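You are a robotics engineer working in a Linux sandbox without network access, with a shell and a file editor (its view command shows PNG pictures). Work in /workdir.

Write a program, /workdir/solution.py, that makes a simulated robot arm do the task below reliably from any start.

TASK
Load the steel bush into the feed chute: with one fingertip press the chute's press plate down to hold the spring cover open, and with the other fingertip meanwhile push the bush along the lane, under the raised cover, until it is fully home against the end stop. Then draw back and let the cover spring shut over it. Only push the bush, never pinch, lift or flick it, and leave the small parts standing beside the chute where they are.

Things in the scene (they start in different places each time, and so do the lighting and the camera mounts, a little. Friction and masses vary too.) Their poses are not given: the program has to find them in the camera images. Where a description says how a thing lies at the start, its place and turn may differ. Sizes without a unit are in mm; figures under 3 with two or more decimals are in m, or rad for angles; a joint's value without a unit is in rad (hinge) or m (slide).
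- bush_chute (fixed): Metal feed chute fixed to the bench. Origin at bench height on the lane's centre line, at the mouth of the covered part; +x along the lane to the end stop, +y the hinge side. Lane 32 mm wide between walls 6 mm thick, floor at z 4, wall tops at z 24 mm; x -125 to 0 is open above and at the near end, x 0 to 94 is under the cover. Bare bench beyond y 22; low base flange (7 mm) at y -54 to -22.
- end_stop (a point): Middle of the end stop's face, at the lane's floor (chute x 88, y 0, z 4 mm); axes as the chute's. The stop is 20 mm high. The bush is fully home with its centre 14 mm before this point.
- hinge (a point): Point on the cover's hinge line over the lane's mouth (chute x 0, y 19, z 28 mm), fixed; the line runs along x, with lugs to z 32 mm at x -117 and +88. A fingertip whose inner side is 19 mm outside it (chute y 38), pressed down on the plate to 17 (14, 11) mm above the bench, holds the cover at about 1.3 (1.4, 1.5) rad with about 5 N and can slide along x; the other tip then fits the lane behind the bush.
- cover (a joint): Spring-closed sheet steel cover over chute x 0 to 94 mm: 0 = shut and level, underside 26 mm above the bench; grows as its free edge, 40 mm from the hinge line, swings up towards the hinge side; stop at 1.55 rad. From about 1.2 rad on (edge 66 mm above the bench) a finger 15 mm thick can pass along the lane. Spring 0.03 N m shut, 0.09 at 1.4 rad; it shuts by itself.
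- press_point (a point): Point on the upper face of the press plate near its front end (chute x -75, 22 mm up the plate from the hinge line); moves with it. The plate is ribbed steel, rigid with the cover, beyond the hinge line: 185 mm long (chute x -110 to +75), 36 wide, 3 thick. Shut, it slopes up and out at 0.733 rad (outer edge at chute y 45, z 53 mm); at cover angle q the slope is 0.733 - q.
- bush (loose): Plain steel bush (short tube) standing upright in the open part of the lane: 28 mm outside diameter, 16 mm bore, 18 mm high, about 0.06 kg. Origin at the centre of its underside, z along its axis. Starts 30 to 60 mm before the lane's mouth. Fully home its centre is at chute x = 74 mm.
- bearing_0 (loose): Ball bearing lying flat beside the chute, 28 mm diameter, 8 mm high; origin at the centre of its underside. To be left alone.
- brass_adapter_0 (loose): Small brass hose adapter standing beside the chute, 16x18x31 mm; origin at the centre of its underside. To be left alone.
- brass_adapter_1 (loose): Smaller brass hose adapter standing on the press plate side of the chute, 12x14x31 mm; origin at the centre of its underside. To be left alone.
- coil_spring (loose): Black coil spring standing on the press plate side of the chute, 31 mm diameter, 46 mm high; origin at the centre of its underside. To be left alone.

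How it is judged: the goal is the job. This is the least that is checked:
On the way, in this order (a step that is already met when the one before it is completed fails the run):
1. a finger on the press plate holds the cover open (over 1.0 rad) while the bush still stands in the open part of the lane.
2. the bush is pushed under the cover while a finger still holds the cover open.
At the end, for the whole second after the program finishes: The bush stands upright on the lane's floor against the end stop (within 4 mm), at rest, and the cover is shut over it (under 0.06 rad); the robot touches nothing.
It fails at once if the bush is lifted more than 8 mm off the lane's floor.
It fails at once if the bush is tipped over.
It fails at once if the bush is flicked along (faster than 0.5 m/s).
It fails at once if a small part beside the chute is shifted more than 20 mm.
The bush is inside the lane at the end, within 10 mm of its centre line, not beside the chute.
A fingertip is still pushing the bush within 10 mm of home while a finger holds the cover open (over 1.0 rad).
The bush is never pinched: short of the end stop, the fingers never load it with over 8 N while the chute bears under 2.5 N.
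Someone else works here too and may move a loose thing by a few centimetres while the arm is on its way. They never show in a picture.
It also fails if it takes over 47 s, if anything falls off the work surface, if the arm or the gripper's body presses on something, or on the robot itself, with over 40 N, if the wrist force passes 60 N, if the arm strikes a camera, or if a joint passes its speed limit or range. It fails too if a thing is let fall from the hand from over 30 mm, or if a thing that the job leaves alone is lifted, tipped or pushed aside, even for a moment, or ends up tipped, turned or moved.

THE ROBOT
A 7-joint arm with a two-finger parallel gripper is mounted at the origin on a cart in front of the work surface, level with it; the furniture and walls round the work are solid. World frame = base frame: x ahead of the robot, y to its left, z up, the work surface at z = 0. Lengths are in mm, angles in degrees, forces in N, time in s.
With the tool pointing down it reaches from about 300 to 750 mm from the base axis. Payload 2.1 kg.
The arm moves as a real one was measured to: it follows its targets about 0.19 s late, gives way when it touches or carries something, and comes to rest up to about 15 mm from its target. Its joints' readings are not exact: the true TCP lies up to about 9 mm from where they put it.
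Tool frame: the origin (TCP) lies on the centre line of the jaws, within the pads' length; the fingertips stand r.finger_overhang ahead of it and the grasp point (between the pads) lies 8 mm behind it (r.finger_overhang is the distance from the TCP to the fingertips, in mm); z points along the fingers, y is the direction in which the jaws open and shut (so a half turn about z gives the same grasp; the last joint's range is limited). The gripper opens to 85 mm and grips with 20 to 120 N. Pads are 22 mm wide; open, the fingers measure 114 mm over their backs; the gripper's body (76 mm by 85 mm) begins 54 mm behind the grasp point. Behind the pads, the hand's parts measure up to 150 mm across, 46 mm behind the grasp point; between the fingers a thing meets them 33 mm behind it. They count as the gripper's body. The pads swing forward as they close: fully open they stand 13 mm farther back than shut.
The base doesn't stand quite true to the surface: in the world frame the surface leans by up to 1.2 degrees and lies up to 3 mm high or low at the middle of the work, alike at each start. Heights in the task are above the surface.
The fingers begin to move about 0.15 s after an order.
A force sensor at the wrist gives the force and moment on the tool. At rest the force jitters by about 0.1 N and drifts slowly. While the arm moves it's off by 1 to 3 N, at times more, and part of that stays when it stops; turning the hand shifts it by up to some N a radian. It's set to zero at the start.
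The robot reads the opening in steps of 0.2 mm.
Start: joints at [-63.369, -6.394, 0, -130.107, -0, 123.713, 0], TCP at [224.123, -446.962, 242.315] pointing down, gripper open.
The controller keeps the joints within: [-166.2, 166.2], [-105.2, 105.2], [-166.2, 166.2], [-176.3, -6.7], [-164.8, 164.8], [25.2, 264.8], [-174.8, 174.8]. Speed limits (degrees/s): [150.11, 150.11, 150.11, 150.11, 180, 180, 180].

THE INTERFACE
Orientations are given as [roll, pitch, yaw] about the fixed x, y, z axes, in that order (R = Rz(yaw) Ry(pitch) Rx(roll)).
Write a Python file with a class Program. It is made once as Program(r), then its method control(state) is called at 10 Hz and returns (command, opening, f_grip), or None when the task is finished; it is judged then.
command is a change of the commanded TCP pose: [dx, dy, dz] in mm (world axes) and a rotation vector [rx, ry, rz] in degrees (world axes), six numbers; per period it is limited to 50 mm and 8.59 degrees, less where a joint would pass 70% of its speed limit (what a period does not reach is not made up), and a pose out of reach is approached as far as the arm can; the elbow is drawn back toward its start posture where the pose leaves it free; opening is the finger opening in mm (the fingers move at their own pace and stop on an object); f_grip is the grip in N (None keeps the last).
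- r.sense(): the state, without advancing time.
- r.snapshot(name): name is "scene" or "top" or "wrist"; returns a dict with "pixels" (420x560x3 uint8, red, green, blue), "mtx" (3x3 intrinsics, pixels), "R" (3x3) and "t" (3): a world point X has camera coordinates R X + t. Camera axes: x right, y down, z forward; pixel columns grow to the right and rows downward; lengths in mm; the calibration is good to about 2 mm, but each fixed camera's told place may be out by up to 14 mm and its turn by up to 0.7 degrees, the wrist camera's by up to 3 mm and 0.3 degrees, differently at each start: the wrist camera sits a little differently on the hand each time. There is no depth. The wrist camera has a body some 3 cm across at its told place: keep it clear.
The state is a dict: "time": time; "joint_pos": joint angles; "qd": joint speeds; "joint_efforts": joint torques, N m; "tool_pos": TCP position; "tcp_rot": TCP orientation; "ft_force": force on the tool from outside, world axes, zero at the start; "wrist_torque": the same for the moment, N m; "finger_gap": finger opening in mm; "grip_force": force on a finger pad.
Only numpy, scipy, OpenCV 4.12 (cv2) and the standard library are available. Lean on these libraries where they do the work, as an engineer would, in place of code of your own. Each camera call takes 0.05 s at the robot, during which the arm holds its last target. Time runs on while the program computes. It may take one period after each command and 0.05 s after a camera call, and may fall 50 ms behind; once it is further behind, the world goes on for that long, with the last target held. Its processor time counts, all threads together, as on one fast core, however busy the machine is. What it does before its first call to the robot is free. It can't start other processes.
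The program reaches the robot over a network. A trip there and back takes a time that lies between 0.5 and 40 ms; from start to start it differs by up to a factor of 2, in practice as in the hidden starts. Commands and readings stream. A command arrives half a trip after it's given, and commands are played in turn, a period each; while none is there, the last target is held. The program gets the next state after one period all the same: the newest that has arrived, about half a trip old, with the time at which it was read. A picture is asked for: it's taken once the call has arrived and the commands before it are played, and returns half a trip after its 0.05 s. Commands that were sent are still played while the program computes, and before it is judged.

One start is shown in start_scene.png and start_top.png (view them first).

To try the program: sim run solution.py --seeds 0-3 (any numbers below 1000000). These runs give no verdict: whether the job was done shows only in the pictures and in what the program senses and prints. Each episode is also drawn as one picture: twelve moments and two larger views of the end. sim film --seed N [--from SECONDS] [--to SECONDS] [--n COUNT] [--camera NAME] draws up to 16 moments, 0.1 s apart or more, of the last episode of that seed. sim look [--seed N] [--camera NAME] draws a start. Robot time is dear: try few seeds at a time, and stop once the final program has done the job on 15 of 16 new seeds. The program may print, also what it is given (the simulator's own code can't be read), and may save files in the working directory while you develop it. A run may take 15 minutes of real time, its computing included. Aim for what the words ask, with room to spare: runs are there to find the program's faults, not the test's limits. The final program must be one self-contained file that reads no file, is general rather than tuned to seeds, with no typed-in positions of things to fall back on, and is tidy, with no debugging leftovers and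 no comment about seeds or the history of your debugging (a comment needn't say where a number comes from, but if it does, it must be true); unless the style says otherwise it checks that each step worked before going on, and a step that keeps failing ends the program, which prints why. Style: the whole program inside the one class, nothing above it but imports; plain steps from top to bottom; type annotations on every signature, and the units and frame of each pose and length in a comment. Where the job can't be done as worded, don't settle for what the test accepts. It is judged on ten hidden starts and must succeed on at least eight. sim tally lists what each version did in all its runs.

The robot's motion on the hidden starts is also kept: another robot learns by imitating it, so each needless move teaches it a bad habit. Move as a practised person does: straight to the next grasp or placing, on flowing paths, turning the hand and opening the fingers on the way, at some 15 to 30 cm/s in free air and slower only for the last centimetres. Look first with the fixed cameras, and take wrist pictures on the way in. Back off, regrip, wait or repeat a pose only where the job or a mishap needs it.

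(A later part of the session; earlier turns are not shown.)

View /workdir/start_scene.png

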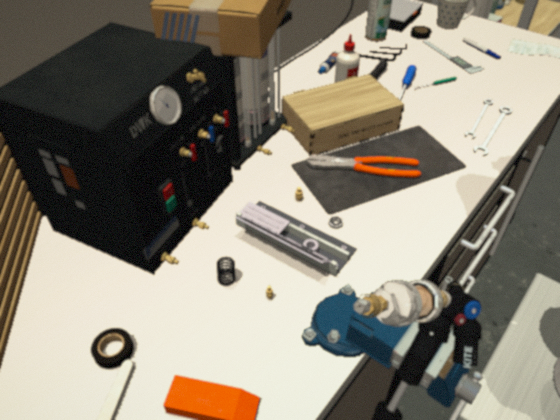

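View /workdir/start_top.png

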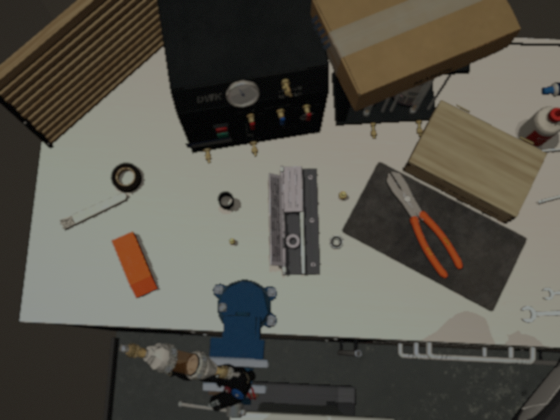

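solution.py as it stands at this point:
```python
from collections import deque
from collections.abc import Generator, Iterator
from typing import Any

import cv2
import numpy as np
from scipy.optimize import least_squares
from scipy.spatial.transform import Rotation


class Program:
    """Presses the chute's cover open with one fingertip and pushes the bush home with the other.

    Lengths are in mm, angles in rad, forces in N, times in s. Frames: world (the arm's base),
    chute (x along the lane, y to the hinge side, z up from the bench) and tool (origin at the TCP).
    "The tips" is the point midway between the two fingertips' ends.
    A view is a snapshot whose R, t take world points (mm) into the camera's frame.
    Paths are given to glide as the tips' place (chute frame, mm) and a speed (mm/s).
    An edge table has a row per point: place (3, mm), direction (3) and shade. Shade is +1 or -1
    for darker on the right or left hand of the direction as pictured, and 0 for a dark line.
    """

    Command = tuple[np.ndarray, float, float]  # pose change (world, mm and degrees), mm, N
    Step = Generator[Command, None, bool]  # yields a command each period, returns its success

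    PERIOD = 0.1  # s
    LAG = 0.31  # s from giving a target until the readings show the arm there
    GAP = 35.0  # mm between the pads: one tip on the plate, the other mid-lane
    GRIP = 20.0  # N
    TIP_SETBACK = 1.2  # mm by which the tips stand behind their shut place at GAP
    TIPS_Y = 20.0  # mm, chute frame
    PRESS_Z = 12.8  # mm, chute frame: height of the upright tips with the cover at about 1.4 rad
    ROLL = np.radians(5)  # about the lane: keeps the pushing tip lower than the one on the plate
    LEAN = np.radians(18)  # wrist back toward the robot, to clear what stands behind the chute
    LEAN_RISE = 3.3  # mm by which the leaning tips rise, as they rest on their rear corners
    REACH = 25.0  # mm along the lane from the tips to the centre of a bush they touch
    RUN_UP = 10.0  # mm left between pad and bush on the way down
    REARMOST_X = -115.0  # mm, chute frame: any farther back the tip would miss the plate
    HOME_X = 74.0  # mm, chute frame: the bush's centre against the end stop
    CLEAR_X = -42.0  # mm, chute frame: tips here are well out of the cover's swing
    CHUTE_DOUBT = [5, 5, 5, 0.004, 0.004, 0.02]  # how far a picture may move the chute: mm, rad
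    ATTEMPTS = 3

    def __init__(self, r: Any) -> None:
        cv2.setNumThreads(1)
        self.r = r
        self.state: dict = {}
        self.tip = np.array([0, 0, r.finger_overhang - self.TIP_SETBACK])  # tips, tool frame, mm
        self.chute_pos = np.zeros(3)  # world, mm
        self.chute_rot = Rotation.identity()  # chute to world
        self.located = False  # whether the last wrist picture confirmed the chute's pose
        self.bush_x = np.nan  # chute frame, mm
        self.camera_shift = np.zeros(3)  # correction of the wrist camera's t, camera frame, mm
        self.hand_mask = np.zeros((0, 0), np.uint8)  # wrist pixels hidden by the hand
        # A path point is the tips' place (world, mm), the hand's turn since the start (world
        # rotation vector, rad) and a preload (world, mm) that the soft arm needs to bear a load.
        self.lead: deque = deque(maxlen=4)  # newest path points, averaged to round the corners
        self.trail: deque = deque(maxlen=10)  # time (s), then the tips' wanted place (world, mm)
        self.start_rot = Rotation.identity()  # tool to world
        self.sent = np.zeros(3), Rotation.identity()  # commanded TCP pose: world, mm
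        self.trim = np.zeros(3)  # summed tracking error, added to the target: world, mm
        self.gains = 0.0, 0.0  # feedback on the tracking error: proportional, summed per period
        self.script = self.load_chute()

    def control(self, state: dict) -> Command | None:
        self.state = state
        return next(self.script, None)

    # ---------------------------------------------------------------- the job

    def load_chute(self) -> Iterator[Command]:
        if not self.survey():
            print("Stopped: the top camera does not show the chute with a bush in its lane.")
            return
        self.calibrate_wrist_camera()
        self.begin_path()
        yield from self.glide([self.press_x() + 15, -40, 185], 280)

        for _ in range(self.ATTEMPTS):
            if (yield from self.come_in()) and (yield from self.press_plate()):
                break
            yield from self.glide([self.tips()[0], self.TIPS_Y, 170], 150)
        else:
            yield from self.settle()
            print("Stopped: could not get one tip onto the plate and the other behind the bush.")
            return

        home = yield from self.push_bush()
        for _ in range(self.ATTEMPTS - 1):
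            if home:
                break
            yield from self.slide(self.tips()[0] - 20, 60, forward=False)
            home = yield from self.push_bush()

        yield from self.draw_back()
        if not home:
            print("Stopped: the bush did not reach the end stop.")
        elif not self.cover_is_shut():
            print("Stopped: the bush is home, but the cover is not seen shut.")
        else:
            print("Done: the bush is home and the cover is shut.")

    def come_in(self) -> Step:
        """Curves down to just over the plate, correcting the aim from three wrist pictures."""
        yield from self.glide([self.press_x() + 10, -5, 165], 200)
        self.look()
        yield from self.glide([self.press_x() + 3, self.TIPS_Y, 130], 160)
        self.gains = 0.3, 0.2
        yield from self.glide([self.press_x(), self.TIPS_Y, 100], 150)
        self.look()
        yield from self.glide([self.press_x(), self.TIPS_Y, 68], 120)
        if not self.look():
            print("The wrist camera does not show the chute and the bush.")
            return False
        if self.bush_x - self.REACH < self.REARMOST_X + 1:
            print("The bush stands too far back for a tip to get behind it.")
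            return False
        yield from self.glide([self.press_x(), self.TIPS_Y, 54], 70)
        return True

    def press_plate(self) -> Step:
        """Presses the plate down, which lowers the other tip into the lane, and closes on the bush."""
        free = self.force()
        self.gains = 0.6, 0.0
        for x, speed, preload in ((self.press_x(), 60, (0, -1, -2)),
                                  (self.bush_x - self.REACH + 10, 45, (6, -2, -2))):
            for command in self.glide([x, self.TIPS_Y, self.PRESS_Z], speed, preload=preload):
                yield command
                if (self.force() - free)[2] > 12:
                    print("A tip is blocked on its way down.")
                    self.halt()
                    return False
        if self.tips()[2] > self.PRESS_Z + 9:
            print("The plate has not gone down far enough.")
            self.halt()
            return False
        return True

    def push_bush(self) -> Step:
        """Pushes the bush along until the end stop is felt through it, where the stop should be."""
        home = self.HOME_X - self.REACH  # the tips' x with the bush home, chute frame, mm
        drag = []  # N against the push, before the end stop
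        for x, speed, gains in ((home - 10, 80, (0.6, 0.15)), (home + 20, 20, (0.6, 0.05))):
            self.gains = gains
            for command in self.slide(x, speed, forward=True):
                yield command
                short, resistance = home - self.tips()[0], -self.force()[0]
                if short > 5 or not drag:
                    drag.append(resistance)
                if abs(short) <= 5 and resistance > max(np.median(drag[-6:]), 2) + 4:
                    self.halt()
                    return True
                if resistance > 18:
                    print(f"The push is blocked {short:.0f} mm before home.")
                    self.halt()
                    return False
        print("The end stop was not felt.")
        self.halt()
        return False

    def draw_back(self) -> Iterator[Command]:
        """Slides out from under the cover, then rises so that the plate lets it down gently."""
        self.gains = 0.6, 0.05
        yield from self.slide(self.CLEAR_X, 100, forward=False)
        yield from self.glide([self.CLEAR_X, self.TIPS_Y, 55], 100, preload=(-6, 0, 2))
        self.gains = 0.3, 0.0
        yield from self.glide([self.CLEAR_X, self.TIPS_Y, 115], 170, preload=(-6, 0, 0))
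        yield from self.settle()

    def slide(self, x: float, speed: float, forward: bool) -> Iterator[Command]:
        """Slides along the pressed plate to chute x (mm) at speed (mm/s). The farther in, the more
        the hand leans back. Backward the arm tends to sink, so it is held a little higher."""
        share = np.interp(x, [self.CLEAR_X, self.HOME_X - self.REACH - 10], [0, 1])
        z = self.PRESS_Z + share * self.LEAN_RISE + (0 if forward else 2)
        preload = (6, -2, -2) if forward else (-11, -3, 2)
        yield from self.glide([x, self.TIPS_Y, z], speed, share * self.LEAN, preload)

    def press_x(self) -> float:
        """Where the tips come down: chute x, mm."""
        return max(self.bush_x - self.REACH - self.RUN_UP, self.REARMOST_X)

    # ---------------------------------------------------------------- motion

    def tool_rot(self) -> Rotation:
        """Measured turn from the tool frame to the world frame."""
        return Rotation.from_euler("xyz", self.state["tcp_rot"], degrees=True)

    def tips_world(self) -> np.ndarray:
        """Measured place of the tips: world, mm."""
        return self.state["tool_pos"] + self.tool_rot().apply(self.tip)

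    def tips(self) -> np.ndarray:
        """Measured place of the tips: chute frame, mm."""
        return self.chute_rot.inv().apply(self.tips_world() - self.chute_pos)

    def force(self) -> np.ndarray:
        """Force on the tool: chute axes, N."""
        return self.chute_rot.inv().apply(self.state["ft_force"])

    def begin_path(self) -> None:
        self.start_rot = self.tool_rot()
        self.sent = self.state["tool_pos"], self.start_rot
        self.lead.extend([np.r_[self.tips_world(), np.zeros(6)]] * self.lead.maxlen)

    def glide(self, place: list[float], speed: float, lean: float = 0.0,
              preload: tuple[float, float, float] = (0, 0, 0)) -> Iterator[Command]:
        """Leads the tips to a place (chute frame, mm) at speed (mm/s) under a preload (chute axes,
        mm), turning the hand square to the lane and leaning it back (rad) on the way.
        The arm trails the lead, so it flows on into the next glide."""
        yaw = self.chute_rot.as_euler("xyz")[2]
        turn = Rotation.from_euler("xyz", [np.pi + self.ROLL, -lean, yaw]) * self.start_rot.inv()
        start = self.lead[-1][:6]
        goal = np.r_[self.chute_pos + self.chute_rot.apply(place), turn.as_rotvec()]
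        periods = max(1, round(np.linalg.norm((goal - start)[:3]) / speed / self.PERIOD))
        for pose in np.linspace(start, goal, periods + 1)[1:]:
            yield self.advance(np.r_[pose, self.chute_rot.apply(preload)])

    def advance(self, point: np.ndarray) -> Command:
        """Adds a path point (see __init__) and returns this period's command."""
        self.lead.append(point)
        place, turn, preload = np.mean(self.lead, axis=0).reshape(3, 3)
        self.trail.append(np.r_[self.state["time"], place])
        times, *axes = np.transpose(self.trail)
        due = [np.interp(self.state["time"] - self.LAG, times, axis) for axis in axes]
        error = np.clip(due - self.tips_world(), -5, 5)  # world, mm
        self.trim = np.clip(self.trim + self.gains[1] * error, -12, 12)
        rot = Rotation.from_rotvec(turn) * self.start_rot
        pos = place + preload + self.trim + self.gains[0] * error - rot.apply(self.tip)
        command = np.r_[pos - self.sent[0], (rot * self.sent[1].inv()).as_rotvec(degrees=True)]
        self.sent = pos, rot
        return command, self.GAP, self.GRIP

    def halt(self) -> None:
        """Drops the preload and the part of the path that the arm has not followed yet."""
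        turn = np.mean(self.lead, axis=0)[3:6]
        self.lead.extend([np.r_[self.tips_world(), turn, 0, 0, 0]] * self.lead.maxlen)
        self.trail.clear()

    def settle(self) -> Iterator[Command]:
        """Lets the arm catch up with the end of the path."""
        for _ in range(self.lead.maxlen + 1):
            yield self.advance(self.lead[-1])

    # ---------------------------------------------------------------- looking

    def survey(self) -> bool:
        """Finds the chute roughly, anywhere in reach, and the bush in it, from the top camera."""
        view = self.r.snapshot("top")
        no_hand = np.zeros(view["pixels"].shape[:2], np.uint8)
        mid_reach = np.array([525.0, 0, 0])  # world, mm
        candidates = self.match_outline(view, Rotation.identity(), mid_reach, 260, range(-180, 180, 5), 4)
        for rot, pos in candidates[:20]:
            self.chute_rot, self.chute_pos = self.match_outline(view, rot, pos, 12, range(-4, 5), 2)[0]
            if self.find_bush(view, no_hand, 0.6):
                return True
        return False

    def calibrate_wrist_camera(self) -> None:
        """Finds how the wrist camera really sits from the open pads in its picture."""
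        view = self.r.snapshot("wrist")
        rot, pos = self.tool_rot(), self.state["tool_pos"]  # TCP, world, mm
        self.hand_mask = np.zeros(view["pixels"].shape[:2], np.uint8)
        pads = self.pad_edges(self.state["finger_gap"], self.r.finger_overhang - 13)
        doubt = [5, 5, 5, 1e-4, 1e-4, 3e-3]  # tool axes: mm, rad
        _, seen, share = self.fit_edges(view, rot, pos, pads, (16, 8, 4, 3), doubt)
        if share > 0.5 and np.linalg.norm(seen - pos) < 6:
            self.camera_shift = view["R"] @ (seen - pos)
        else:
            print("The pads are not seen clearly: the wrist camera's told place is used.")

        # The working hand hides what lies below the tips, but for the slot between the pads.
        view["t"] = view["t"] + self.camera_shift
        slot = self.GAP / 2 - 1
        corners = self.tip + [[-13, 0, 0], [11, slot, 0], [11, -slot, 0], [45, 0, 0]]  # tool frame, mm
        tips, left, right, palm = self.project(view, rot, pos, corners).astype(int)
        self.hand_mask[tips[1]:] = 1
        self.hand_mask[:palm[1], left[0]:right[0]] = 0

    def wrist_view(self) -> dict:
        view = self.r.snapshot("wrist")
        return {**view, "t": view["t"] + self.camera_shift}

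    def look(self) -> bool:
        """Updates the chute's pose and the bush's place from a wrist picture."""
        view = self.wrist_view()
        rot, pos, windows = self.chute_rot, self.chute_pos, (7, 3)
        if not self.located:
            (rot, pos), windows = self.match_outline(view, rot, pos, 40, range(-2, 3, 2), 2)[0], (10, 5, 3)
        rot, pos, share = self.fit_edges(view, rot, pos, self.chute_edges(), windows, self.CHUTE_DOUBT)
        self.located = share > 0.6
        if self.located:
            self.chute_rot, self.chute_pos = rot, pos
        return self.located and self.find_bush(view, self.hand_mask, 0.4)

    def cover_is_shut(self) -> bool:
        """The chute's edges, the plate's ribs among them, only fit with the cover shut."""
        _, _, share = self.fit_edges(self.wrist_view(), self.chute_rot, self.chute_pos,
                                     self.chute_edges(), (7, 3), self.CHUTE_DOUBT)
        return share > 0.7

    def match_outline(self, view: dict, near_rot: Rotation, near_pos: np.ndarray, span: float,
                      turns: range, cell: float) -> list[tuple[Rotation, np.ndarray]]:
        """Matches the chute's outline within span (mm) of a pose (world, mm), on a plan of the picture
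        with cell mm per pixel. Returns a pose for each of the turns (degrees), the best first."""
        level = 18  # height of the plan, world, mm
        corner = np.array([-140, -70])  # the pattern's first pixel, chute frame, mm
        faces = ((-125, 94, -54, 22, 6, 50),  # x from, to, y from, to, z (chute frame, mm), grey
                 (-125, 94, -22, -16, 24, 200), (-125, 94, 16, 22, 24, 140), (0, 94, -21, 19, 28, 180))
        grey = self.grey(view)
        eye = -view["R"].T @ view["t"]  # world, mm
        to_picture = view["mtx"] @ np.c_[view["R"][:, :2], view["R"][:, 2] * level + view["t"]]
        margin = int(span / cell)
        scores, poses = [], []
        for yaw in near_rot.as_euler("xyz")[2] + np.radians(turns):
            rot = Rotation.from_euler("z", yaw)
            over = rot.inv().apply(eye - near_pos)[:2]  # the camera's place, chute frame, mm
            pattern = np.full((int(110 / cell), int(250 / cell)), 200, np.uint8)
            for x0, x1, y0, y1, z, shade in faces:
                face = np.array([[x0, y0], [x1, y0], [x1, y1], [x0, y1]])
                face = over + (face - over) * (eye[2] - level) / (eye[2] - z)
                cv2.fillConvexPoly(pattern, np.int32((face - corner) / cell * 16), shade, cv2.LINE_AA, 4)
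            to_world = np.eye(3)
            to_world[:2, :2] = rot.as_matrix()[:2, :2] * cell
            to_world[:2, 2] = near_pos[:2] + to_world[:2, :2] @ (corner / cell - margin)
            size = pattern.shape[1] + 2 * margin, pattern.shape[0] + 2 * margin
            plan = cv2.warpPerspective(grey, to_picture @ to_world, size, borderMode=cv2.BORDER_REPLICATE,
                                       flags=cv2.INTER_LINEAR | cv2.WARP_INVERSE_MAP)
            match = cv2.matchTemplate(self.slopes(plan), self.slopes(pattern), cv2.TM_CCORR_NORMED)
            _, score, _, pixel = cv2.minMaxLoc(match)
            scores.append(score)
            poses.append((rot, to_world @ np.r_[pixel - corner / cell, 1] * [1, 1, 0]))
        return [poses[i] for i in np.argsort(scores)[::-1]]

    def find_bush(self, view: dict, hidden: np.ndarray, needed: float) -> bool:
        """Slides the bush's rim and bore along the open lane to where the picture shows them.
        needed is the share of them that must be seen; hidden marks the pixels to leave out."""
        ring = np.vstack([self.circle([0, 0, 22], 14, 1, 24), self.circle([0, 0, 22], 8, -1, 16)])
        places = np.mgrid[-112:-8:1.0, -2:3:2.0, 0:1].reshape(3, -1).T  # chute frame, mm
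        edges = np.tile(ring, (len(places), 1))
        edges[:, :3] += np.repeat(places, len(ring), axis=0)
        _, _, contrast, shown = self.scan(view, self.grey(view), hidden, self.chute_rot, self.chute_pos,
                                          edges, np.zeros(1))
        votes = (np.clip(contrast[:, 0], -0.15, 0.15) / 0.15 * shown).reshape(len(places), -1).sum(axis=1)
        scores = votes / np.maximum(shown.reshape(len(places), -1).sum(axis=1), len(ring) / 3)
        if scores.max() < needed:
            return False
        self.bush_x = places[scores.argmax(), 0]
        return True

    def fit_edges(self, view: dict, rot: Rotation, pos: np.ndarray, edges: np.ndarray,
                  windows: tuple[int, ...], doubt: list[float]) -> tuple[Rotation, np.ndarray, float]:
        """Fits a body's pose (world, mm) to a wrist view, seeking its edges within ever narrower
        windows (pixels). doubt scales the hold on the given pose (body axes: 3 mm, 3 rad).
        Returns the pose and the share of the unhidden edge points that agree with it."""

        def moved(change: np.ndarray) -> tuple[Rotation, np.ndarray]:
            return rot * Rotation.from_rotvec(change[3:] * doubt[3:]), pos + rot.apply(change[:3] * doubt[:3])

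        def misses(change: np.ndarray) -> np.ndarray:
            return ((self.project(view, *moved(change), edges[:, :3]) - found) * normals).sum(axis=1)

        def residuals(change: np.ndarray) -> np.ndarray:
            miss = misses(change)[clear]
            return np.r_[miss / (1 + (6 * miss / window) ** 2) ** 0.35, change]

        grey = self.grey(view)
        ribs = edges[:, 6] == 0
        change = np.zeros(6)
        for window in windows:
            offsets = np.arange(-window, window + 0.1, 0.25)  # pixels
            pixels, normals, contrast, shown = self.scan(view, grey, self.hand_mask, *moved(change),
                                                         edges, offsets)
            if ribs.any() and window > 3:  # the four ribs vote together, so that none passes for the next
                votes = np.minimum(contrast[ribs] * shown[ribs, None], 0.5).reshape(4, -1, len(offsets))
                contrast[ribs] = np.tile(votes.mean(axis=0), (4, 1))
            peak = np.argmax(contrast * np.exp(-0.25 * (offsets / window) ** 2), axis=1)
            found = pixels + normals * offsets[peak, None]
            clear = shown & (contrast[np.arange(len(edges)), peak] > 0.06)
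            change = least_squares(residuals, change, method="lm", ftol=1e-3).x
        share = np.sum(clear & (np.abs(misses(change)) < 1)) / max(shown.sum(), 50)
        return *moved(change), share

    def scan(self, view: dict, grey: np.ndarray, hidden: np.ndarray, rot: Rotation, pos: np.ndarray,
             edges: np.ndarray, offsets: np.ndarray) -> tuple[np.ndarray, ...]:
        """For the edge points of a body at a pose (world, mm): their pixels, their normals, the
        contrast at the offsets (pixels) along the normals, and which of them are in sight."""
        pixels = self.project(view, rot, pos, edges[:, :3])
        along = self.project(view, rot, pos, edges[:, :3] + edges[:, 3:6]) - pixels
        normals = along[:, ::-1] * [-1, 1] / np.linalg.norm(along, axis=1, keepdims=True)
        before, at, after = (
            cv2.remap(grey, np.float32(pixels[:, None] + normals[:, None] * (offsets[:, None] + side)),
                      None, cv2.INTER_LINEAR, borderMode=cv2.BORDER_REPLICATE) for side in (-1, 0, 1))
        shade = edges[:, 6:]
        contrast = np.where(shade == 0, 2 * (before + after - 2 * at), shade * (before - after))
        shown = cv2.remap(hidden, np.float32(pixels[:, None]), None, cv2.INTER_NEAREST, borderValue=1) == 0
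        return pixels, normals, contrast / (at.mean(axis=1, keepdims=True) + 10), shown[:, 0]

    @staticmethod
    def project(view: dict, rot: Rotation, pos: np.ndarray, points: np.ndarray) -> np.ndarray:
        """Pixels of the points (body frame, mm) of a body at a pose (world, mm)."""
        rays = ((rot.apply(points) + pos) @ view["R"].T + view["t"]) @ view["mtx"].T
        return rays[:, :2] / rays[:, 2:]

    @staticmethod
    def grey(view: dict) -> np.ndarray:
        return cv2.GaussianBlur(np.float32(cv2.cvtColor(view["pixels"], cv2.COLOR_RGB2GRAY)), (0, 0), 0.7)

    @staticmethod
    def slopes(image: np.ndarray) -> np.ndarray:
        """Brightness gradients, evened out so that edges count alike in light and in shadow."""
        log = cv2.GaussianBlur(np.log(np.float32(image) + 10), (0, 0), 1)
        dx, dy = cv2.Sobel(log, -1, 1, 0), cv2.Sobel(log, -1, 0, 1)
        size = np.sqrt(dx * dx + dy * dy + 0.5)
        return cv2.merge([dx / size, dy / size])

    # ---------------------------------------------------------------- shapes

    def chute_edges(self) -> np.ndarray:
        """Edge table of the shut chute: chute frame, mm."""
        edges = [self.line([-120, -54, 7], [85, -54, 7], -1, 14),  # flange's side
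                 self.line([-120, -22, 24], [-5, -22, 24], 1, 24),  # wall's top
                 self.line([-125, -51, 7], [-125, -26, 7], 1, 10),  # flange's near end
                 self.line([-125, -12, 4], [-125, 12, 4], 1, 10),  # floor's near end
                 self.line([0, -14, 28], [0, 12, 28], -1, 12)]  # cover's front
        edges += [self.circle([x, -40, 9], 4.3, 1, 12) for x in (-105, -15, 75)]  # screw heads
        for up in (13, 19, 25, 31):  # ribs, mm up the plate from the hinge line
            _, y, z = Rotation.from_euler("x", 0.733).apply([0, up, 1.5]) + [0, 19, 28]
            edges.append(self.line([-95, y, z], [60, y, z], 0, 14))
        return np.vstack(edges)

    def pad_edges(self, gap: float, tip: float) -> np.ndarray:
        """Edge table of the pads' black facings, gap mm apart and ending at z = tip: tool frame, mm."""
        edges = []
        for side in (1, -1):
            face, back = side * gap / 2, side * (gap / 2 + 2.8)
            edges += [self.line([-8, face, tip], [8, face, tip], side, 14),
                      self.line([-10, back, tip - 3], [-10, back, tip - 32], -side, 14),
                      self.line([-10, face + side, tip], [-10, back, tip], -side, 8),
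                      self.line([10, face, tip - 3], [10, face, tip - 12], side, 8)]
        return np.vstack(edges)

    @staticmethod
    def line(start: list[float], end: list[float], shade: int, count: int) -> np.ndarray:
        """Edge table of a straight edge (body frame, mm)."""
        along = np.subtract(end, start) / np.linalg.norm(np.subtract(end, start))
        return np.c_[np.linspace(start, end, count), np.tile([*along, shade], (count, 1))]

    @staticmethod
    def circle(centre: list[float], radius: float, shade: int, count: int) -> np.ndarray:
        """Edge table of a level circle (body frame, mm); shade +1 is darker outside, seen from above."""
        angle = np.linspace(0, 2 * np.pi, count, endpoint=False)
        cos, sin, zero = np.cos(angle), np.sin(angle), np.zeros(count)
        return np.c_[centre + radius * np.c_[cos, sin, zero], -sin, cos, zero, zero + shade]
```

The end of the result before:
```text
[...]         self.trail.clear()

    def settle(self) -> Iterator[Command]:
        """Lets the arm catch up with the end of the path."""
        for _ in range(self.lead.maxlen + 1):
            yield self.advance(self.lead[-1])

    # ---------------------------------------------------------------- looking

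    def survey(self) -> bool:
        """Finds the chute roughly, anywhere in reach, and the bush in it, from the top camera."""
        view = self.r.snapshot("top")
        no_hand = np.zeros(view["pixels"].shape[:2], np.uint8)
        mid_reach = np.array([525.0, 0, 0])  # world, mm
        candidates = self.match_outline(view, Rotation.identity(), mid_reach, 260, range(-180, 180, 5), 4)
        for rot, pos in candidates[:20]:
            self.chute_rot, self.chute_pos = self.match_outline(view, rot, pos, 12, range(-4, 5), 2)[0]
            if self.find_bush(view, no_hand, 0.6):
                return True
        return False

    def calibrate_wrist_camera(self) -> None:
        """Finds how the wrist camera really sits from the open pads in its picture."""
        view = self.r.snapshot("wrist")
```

```bash
cd /workdir; sed -i 's/LEAN = np.radians(18)/LEAN = np.radians(20)/; s/LEAN_RISE = 3.3/LEAN_RISE = 3.5/; s/REACH = 25.0/REACH = 24.0/; s/RUN_UP = 10.0/RUN_UP = 11.0/; s/if short > 5 or/if short > 4 or/; s/abs(short) <= 5/abs(short) <= 4/' solution.py
python3 - <<'E'
s=open('/workdir/solution.py').read()
s=s.replace('''    Paths are given to glide as the tips' place (chute frame, mm) and a speed (mm/s).
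''','''    Each glide takes the tips' place (chute frame, mm), then a speed (mm/s).
''')
s=s.replace('''        for x, speed, preload in ((self.press_x()''','''        # Each leg: chute x (mm), speed (mm/s), preload (chute axes, mm).
        for x, speed, preload in ((self.press_x()''')
s=s.replace('''        for x, speed, gains in (''','''        # Each leg: chute x (mm), speed (mm/s), feedback gains.
        for x, speed, gains in (''')
s=s.replace('''(0 if forward else 2)
''','''(0 if forward else 2)  # chute frame, mm
''').replace('''else (-11, -3, 2)
''','''else (-11, -3, 2)  # chute axes, mm
''').replace("- rot.apply(self.tip)\n","- rot.apply(self.tip)  # TCP, world, mm\n")
open('/workdir/solution.py','w').write(s)
E
sim run solution.py --seeds 100-107
```

```text
seed 100: ran (10.42 s, 0.12 s of it while the program computed)
  peaks (forces smoothed over 0.04 s; joint_speed as a share of its limit): {'wrist_N': 10.17, 'joint_speed': 0.16}
  printed:
    Done: the bush is home and the cover is shut.
seed 101: ran (10.47 s, 0.07 s of it while the program computed)
  peaks (forces smoothed over 0.04 s; joint_speed as a share of its limit): {'wrist_N': 10.25, 'joint_speed': 0.18}
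  printed:
    Done: the bush is home and the cover is shut.
seed 102: ran (10.53 s, 0.12 s of it while the program computed)
  peaks (forces smoothed over 0.04 s; joint_speed as a share of its limit): {'wrist_N': 11.58, 'joint_speed': 0.17}
  printed:
    Done: the bush is home and the cover is shut.
seed 103: ran (10.72 s, 0.1 s of it while the program computed)
  peaks (forces smoothed over 0.04 s; joint_speed as a share of its limit): {'wrist_N': 10.16, 'joint_speed': 0.19}
  printed:
    Done: the bush is home and the cover is shut.
seed 104: ran (10.57 s, 0.07 s of it while the program computed)
  peaks (forces smoothed over 0.04 s; joint_speed as a share of its limit): {'wrist_N': 10.08, 'joint_speed': 0.19}
  printed:
    Done: the bush is home and the cover is shut.
seed 105: ran (10.67 s, 0.06 s of it while the program computed)
  peaks (forces smoothed over 0.04 s; joint_speed as a share of its limit): {'wrist_N': 9.78, 'joint_speed': 0.17}
  printed:
    Done: the bush is home and the cover is shut.
seed 106: ran (10.48 s, 0.07 s of it while the program computed)
  peaks (forces smoothed over 0.04 s; joint_speed as a share of its limit): {'wrist_N': 9.92, 'joint_speed': 0.18}
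  printed:
    Done: the bush is home and the cover is shut.
seed 107: ran (10.62 s, 0.11 s of it while the program computed)
  peaks (forces smoothed over 0.04 s; joint_speed as a share of its limit): {'wrist_N': 10.36, 'joint_speed': 0.17}
  printed:
    Done: the bush is home and the cover is shut.
seed 100 drawn, picture: /workdir/pics/film_27_100.png
seed 101 drawn, picture: /workdir/pics/film_27_101.png
seed 102 drawn, picture: /workdir/pics/film_27_102.png
seed 103 drawn, picture: /workdir/pics/film_27_103.png
seed 104 drawn, picture: /workdir/pics/film_27_104.png
seed 105 drawn, picture: /workdir/pics/film_27_105.png
seed 106 drawn, picture: /workdir/pics/film_27_106.png
seed 107 drawn, picture: /workdir/pics/film_27_107.png
8 run
```

```bash
cd /workdir; sim run solution.py --seeds 108-115 | grep -v drawn; for s in $(seq 100 115); do sim film --seed $s --from 6.3 --to 7.3 --n 3 --camera wrist; done > films.txt; python3 - <<'E'
import cv2,numpy as np,glob
fs=[l.split()[-1] for l in open('films.txt')]
I=[cv2.imread(f) for f in fs];print(I[0].shape)
g=lambda im:((im/255.)**.65*255).astype(np.uint8)
E=[cv2.resize(cv2.imread(glob.glob(f'pics/film_*_{s}.png')[0])[675:,:600],(440,330)) for s in range(100,116)]
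cv2.imwrite('w2.png',np.vstack([np.hstack(E[i:i+4]) for i in range(0,16,4)]))
T=[g(cv2.resize(i[450:900,:600] if i.shape[0]>=900 else i[:,800:],(440,330))) for i in I]
cv2.imwrite('w.png',np.vstack([np.hstack(T[i:i+4]) for i in range(0,16,4)]))
E
```

View /workdir/w.png

View /workdir/w2.png

```text
seed 108: ran (10.67 s, 0.07 s of it while the program computed)
  peaks (forces smoothed over 0.04 s; joint_speed as a share of its limit): {'wrist_N': 10.6, 'joint_speed': 0.17}
  printed:
    Done: the bush is home and the cover is shut.
seed 109: ran (10.57 s, 0.15 s of it while the program computed)
  peaks (forces smoothed over 0.04 s; joint_speed as a share of its limit): {'wrist_N': 10.41, 'joint_speed': 0.17}
  printed:
    Done: the bush is home and the cover is shut.
seed 110: ran (10.67 s, 0.16 s of it while the program computed)
  peaks (forces smoothed over 0.04 s; joint_speed as a share of its limit): {'wrist_N': 11.17, 'joint_speed': 0.17}
  printed:
    Done: the bush is home and the cover is shut.
seed 111: ran (10.45 s, 0.13 s of it while the program computed)
  peaks (forces smoothed over 0.04 s; joint_speed as a share of its limit): {'wrist_N': 10.32, 'joint_speed': 0.17}
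  printed:
    Done: the bush is home and the cover is shut.
seed 112: ran (10.72 s, 0.1 s of it while the program computed)
  peaks (forces smoothed over 0.04 s; joint_speed as a share of its limit): {'wrist_N': 9.75, 'joint_speed': 0.2}
  printed:
    Done: the bush is home and the cover is shut.
seed 113: ran (10.62 s, 0.11 s of it while the program computed)
  peaks (forces smoothed over 0.04 s; joint_speed as a share of its limit): {'wrist_N': 10.43, 'joint_speed': 0.18}
  printed:
    Done: the bush is home and the cover is shut.
seed 114: ran (10.47 s, 0.07 s of it while the program computed)
  peaks (forces smoothed over 0.04 s; joint_speed as a share of its limit): {'wrist_N': 9.96, 'joint_speed': 0.19}
  printed:
    Done: the bush is home and the cover is shut.
seed 115: ran (10.82 s, 0.1 s of it while the program computed)
  peaks (forces smoothed over 0.04 s; joint_speed as a share of its limit): {'wrist_N': 12.25, 'joint_speed': 0.18}
  printed:
    Done: the bush is home and the cover is shut.
8 run
(900, 1200, 3)
```

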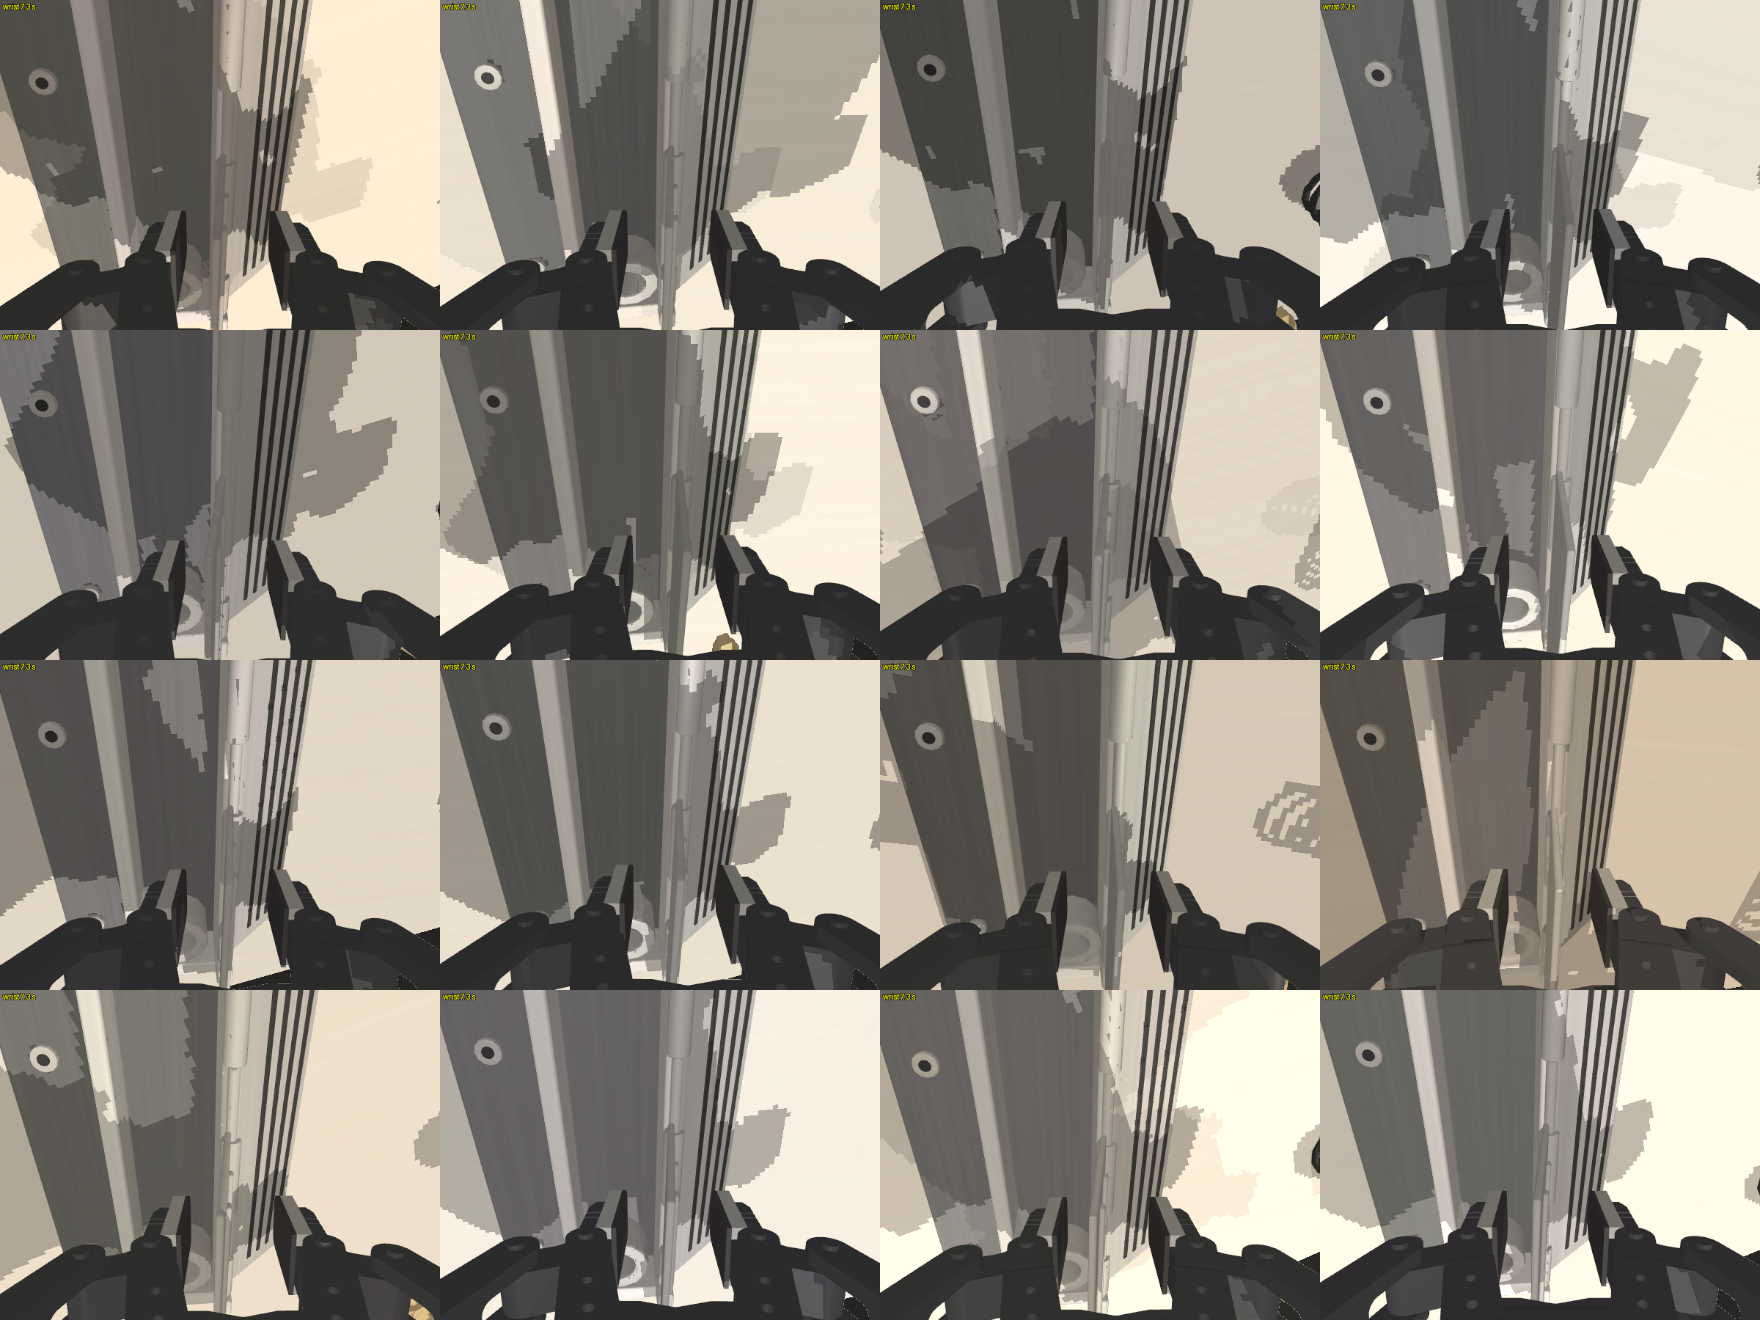

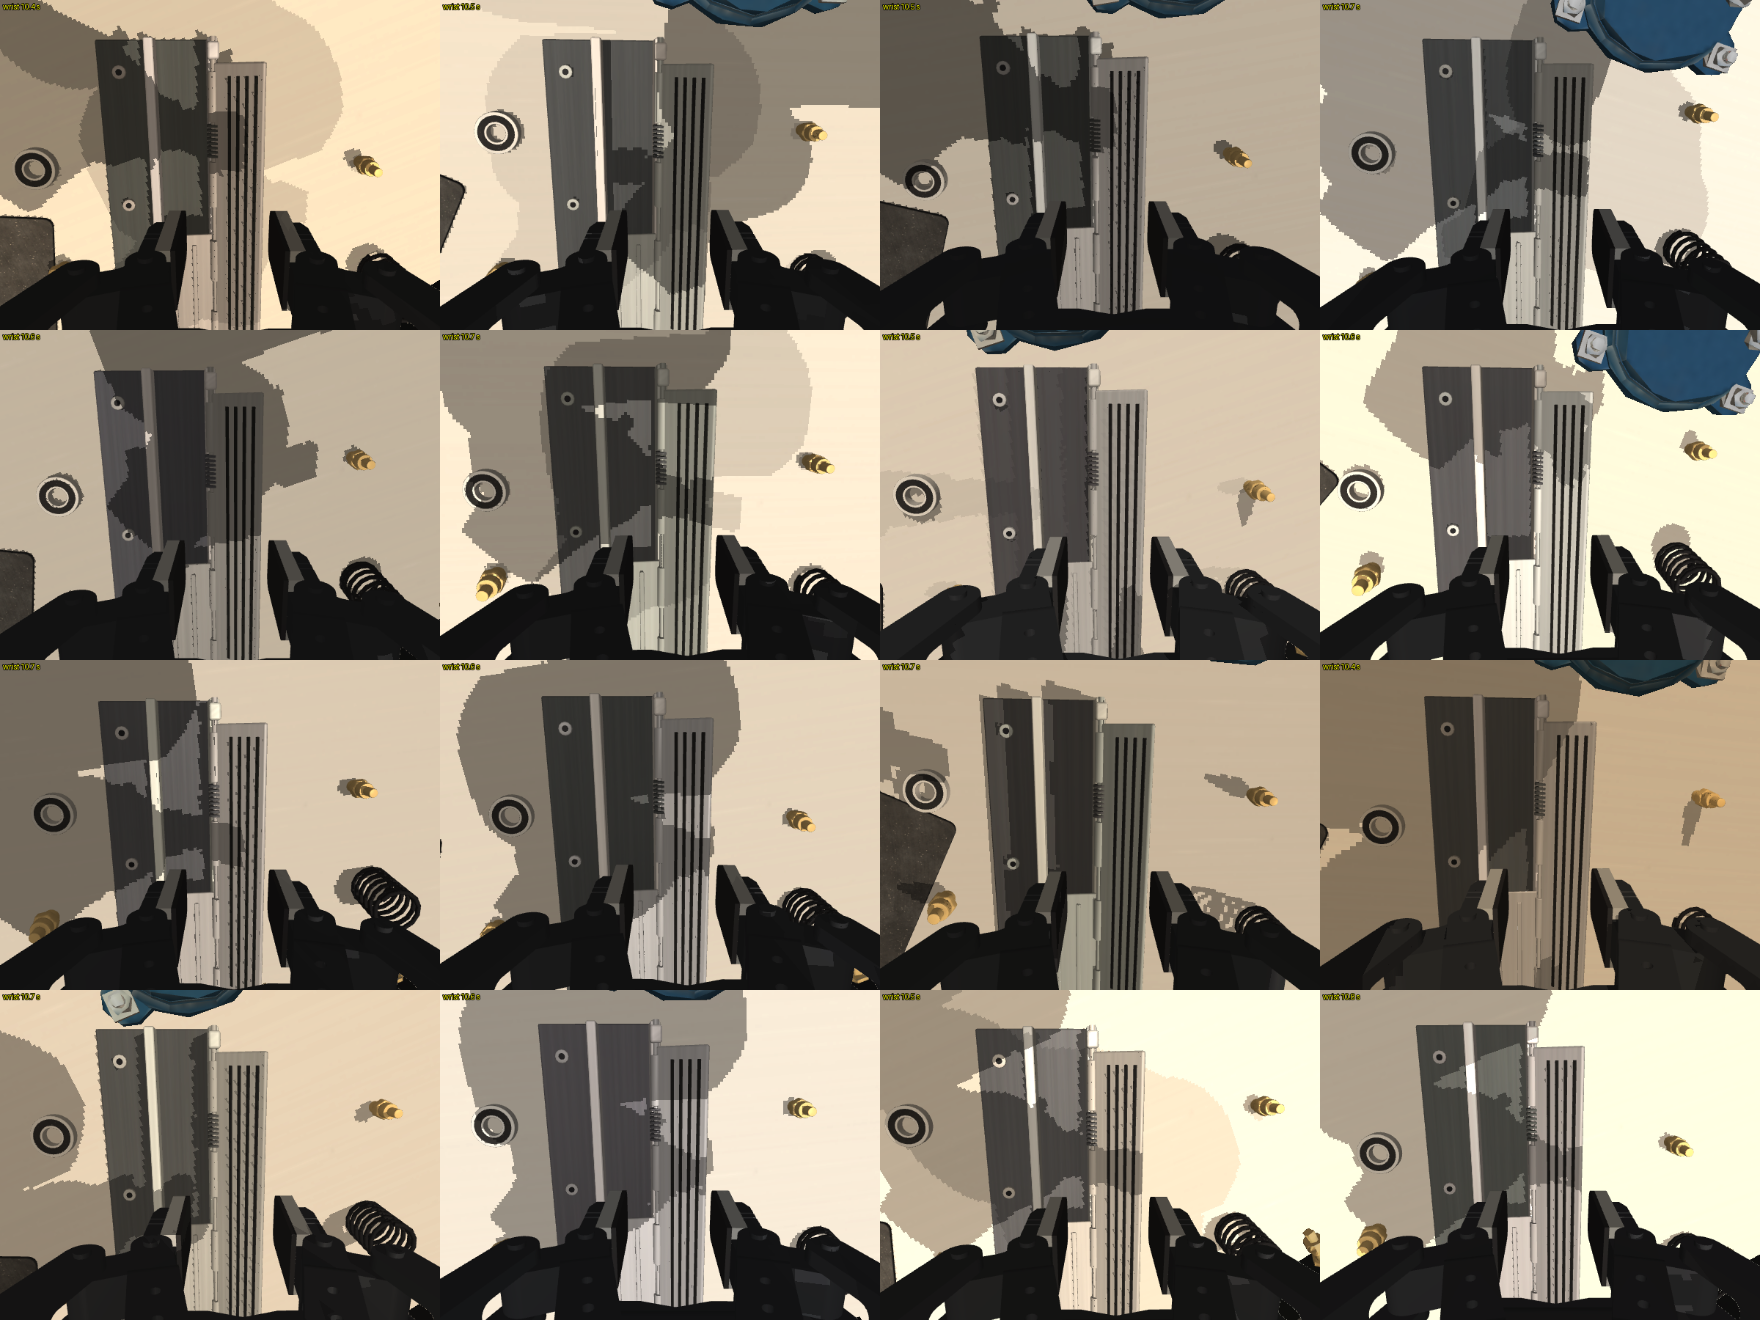

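```bash
cd /workdir; for s in 101 107 110; do sim film --seed $s --from 7.3 --to 8.3 --n 6 --camera wrist; done > films.txt; python3 - <<'E'
import cv2,numpy as np
rows=[]
for l in open('films.txt'):
    im=cv2.imread(l.split()[-1]);h,w=im.shape[0]//2,im.shape[1]//3
    rows.append(np.hstack([cv2.resize(im[r*h+h//3:(r+1)*h,c*w+w//3:c*w+2*w//3+10],(300,420)) for r in (0,1) for c in range(3)]))
cv2.imwrite('w.png',((np.vstack(rows)/255.)**.65*255).astype(np.uint8))
E
sim tally
```

View /workdir/w.png

```text
version 1, cap.py: 6 runs, on seeds 0-5; peak wrist force 0 N, highest fall 0 mm, largest shift of a thing to be left alone 0 mm
version 2, ex1.py: 2 runs, on seeds 2-3; peak wrist force 2 N, highest fall 0 mm, largest shift of a thing to be left alone 0 mm
version 3, dev.py: 2 runs, on seeds 0-1; peak wrist force 32 N, highest fall 0 mm, largest shift of a thing to be left alone 0 mm
version 4, dev.py: 2 runs, on seeds 0-1; peak wrist force 11 N, highest fall 0 mm, largest shift of a thing to be left alone 0 mm
version 5, dev.py: 6 runs, on seeds 2-7; peak wrist force 12 N, highest fall 0 mm, largest shift of a thing to be left alone 0 mm
version 6, dev.py: 1 runs, on seeds 8; peak wrist force 16 N, highest fall 0 mm, largest shift of a thing to be left alone 0 mm
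version 7, solution.py as it stands: 16 runs, on seeds 100-115; peak wrist force 12 N, highest fall 0 mm, largest shift of a thing to be left alone 0 mm
```

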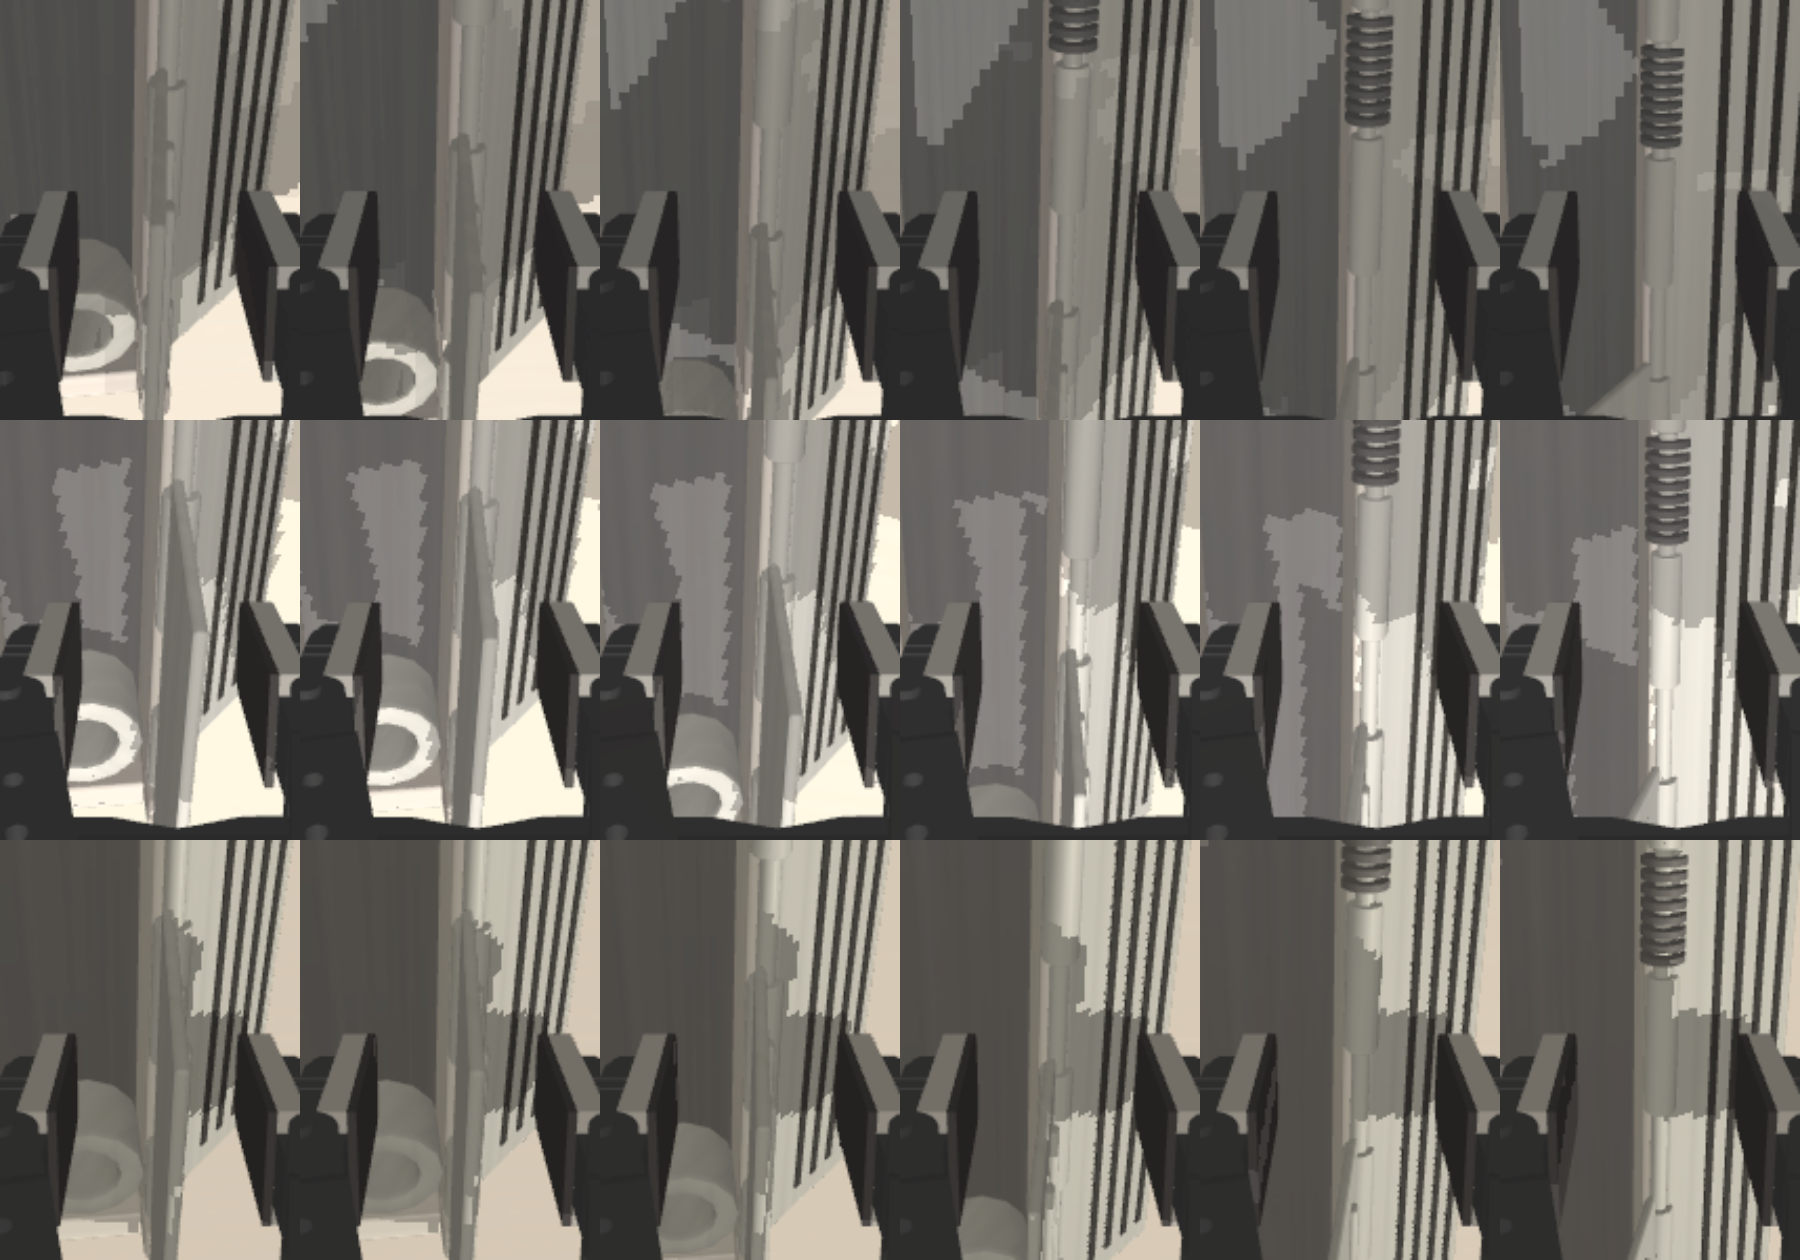

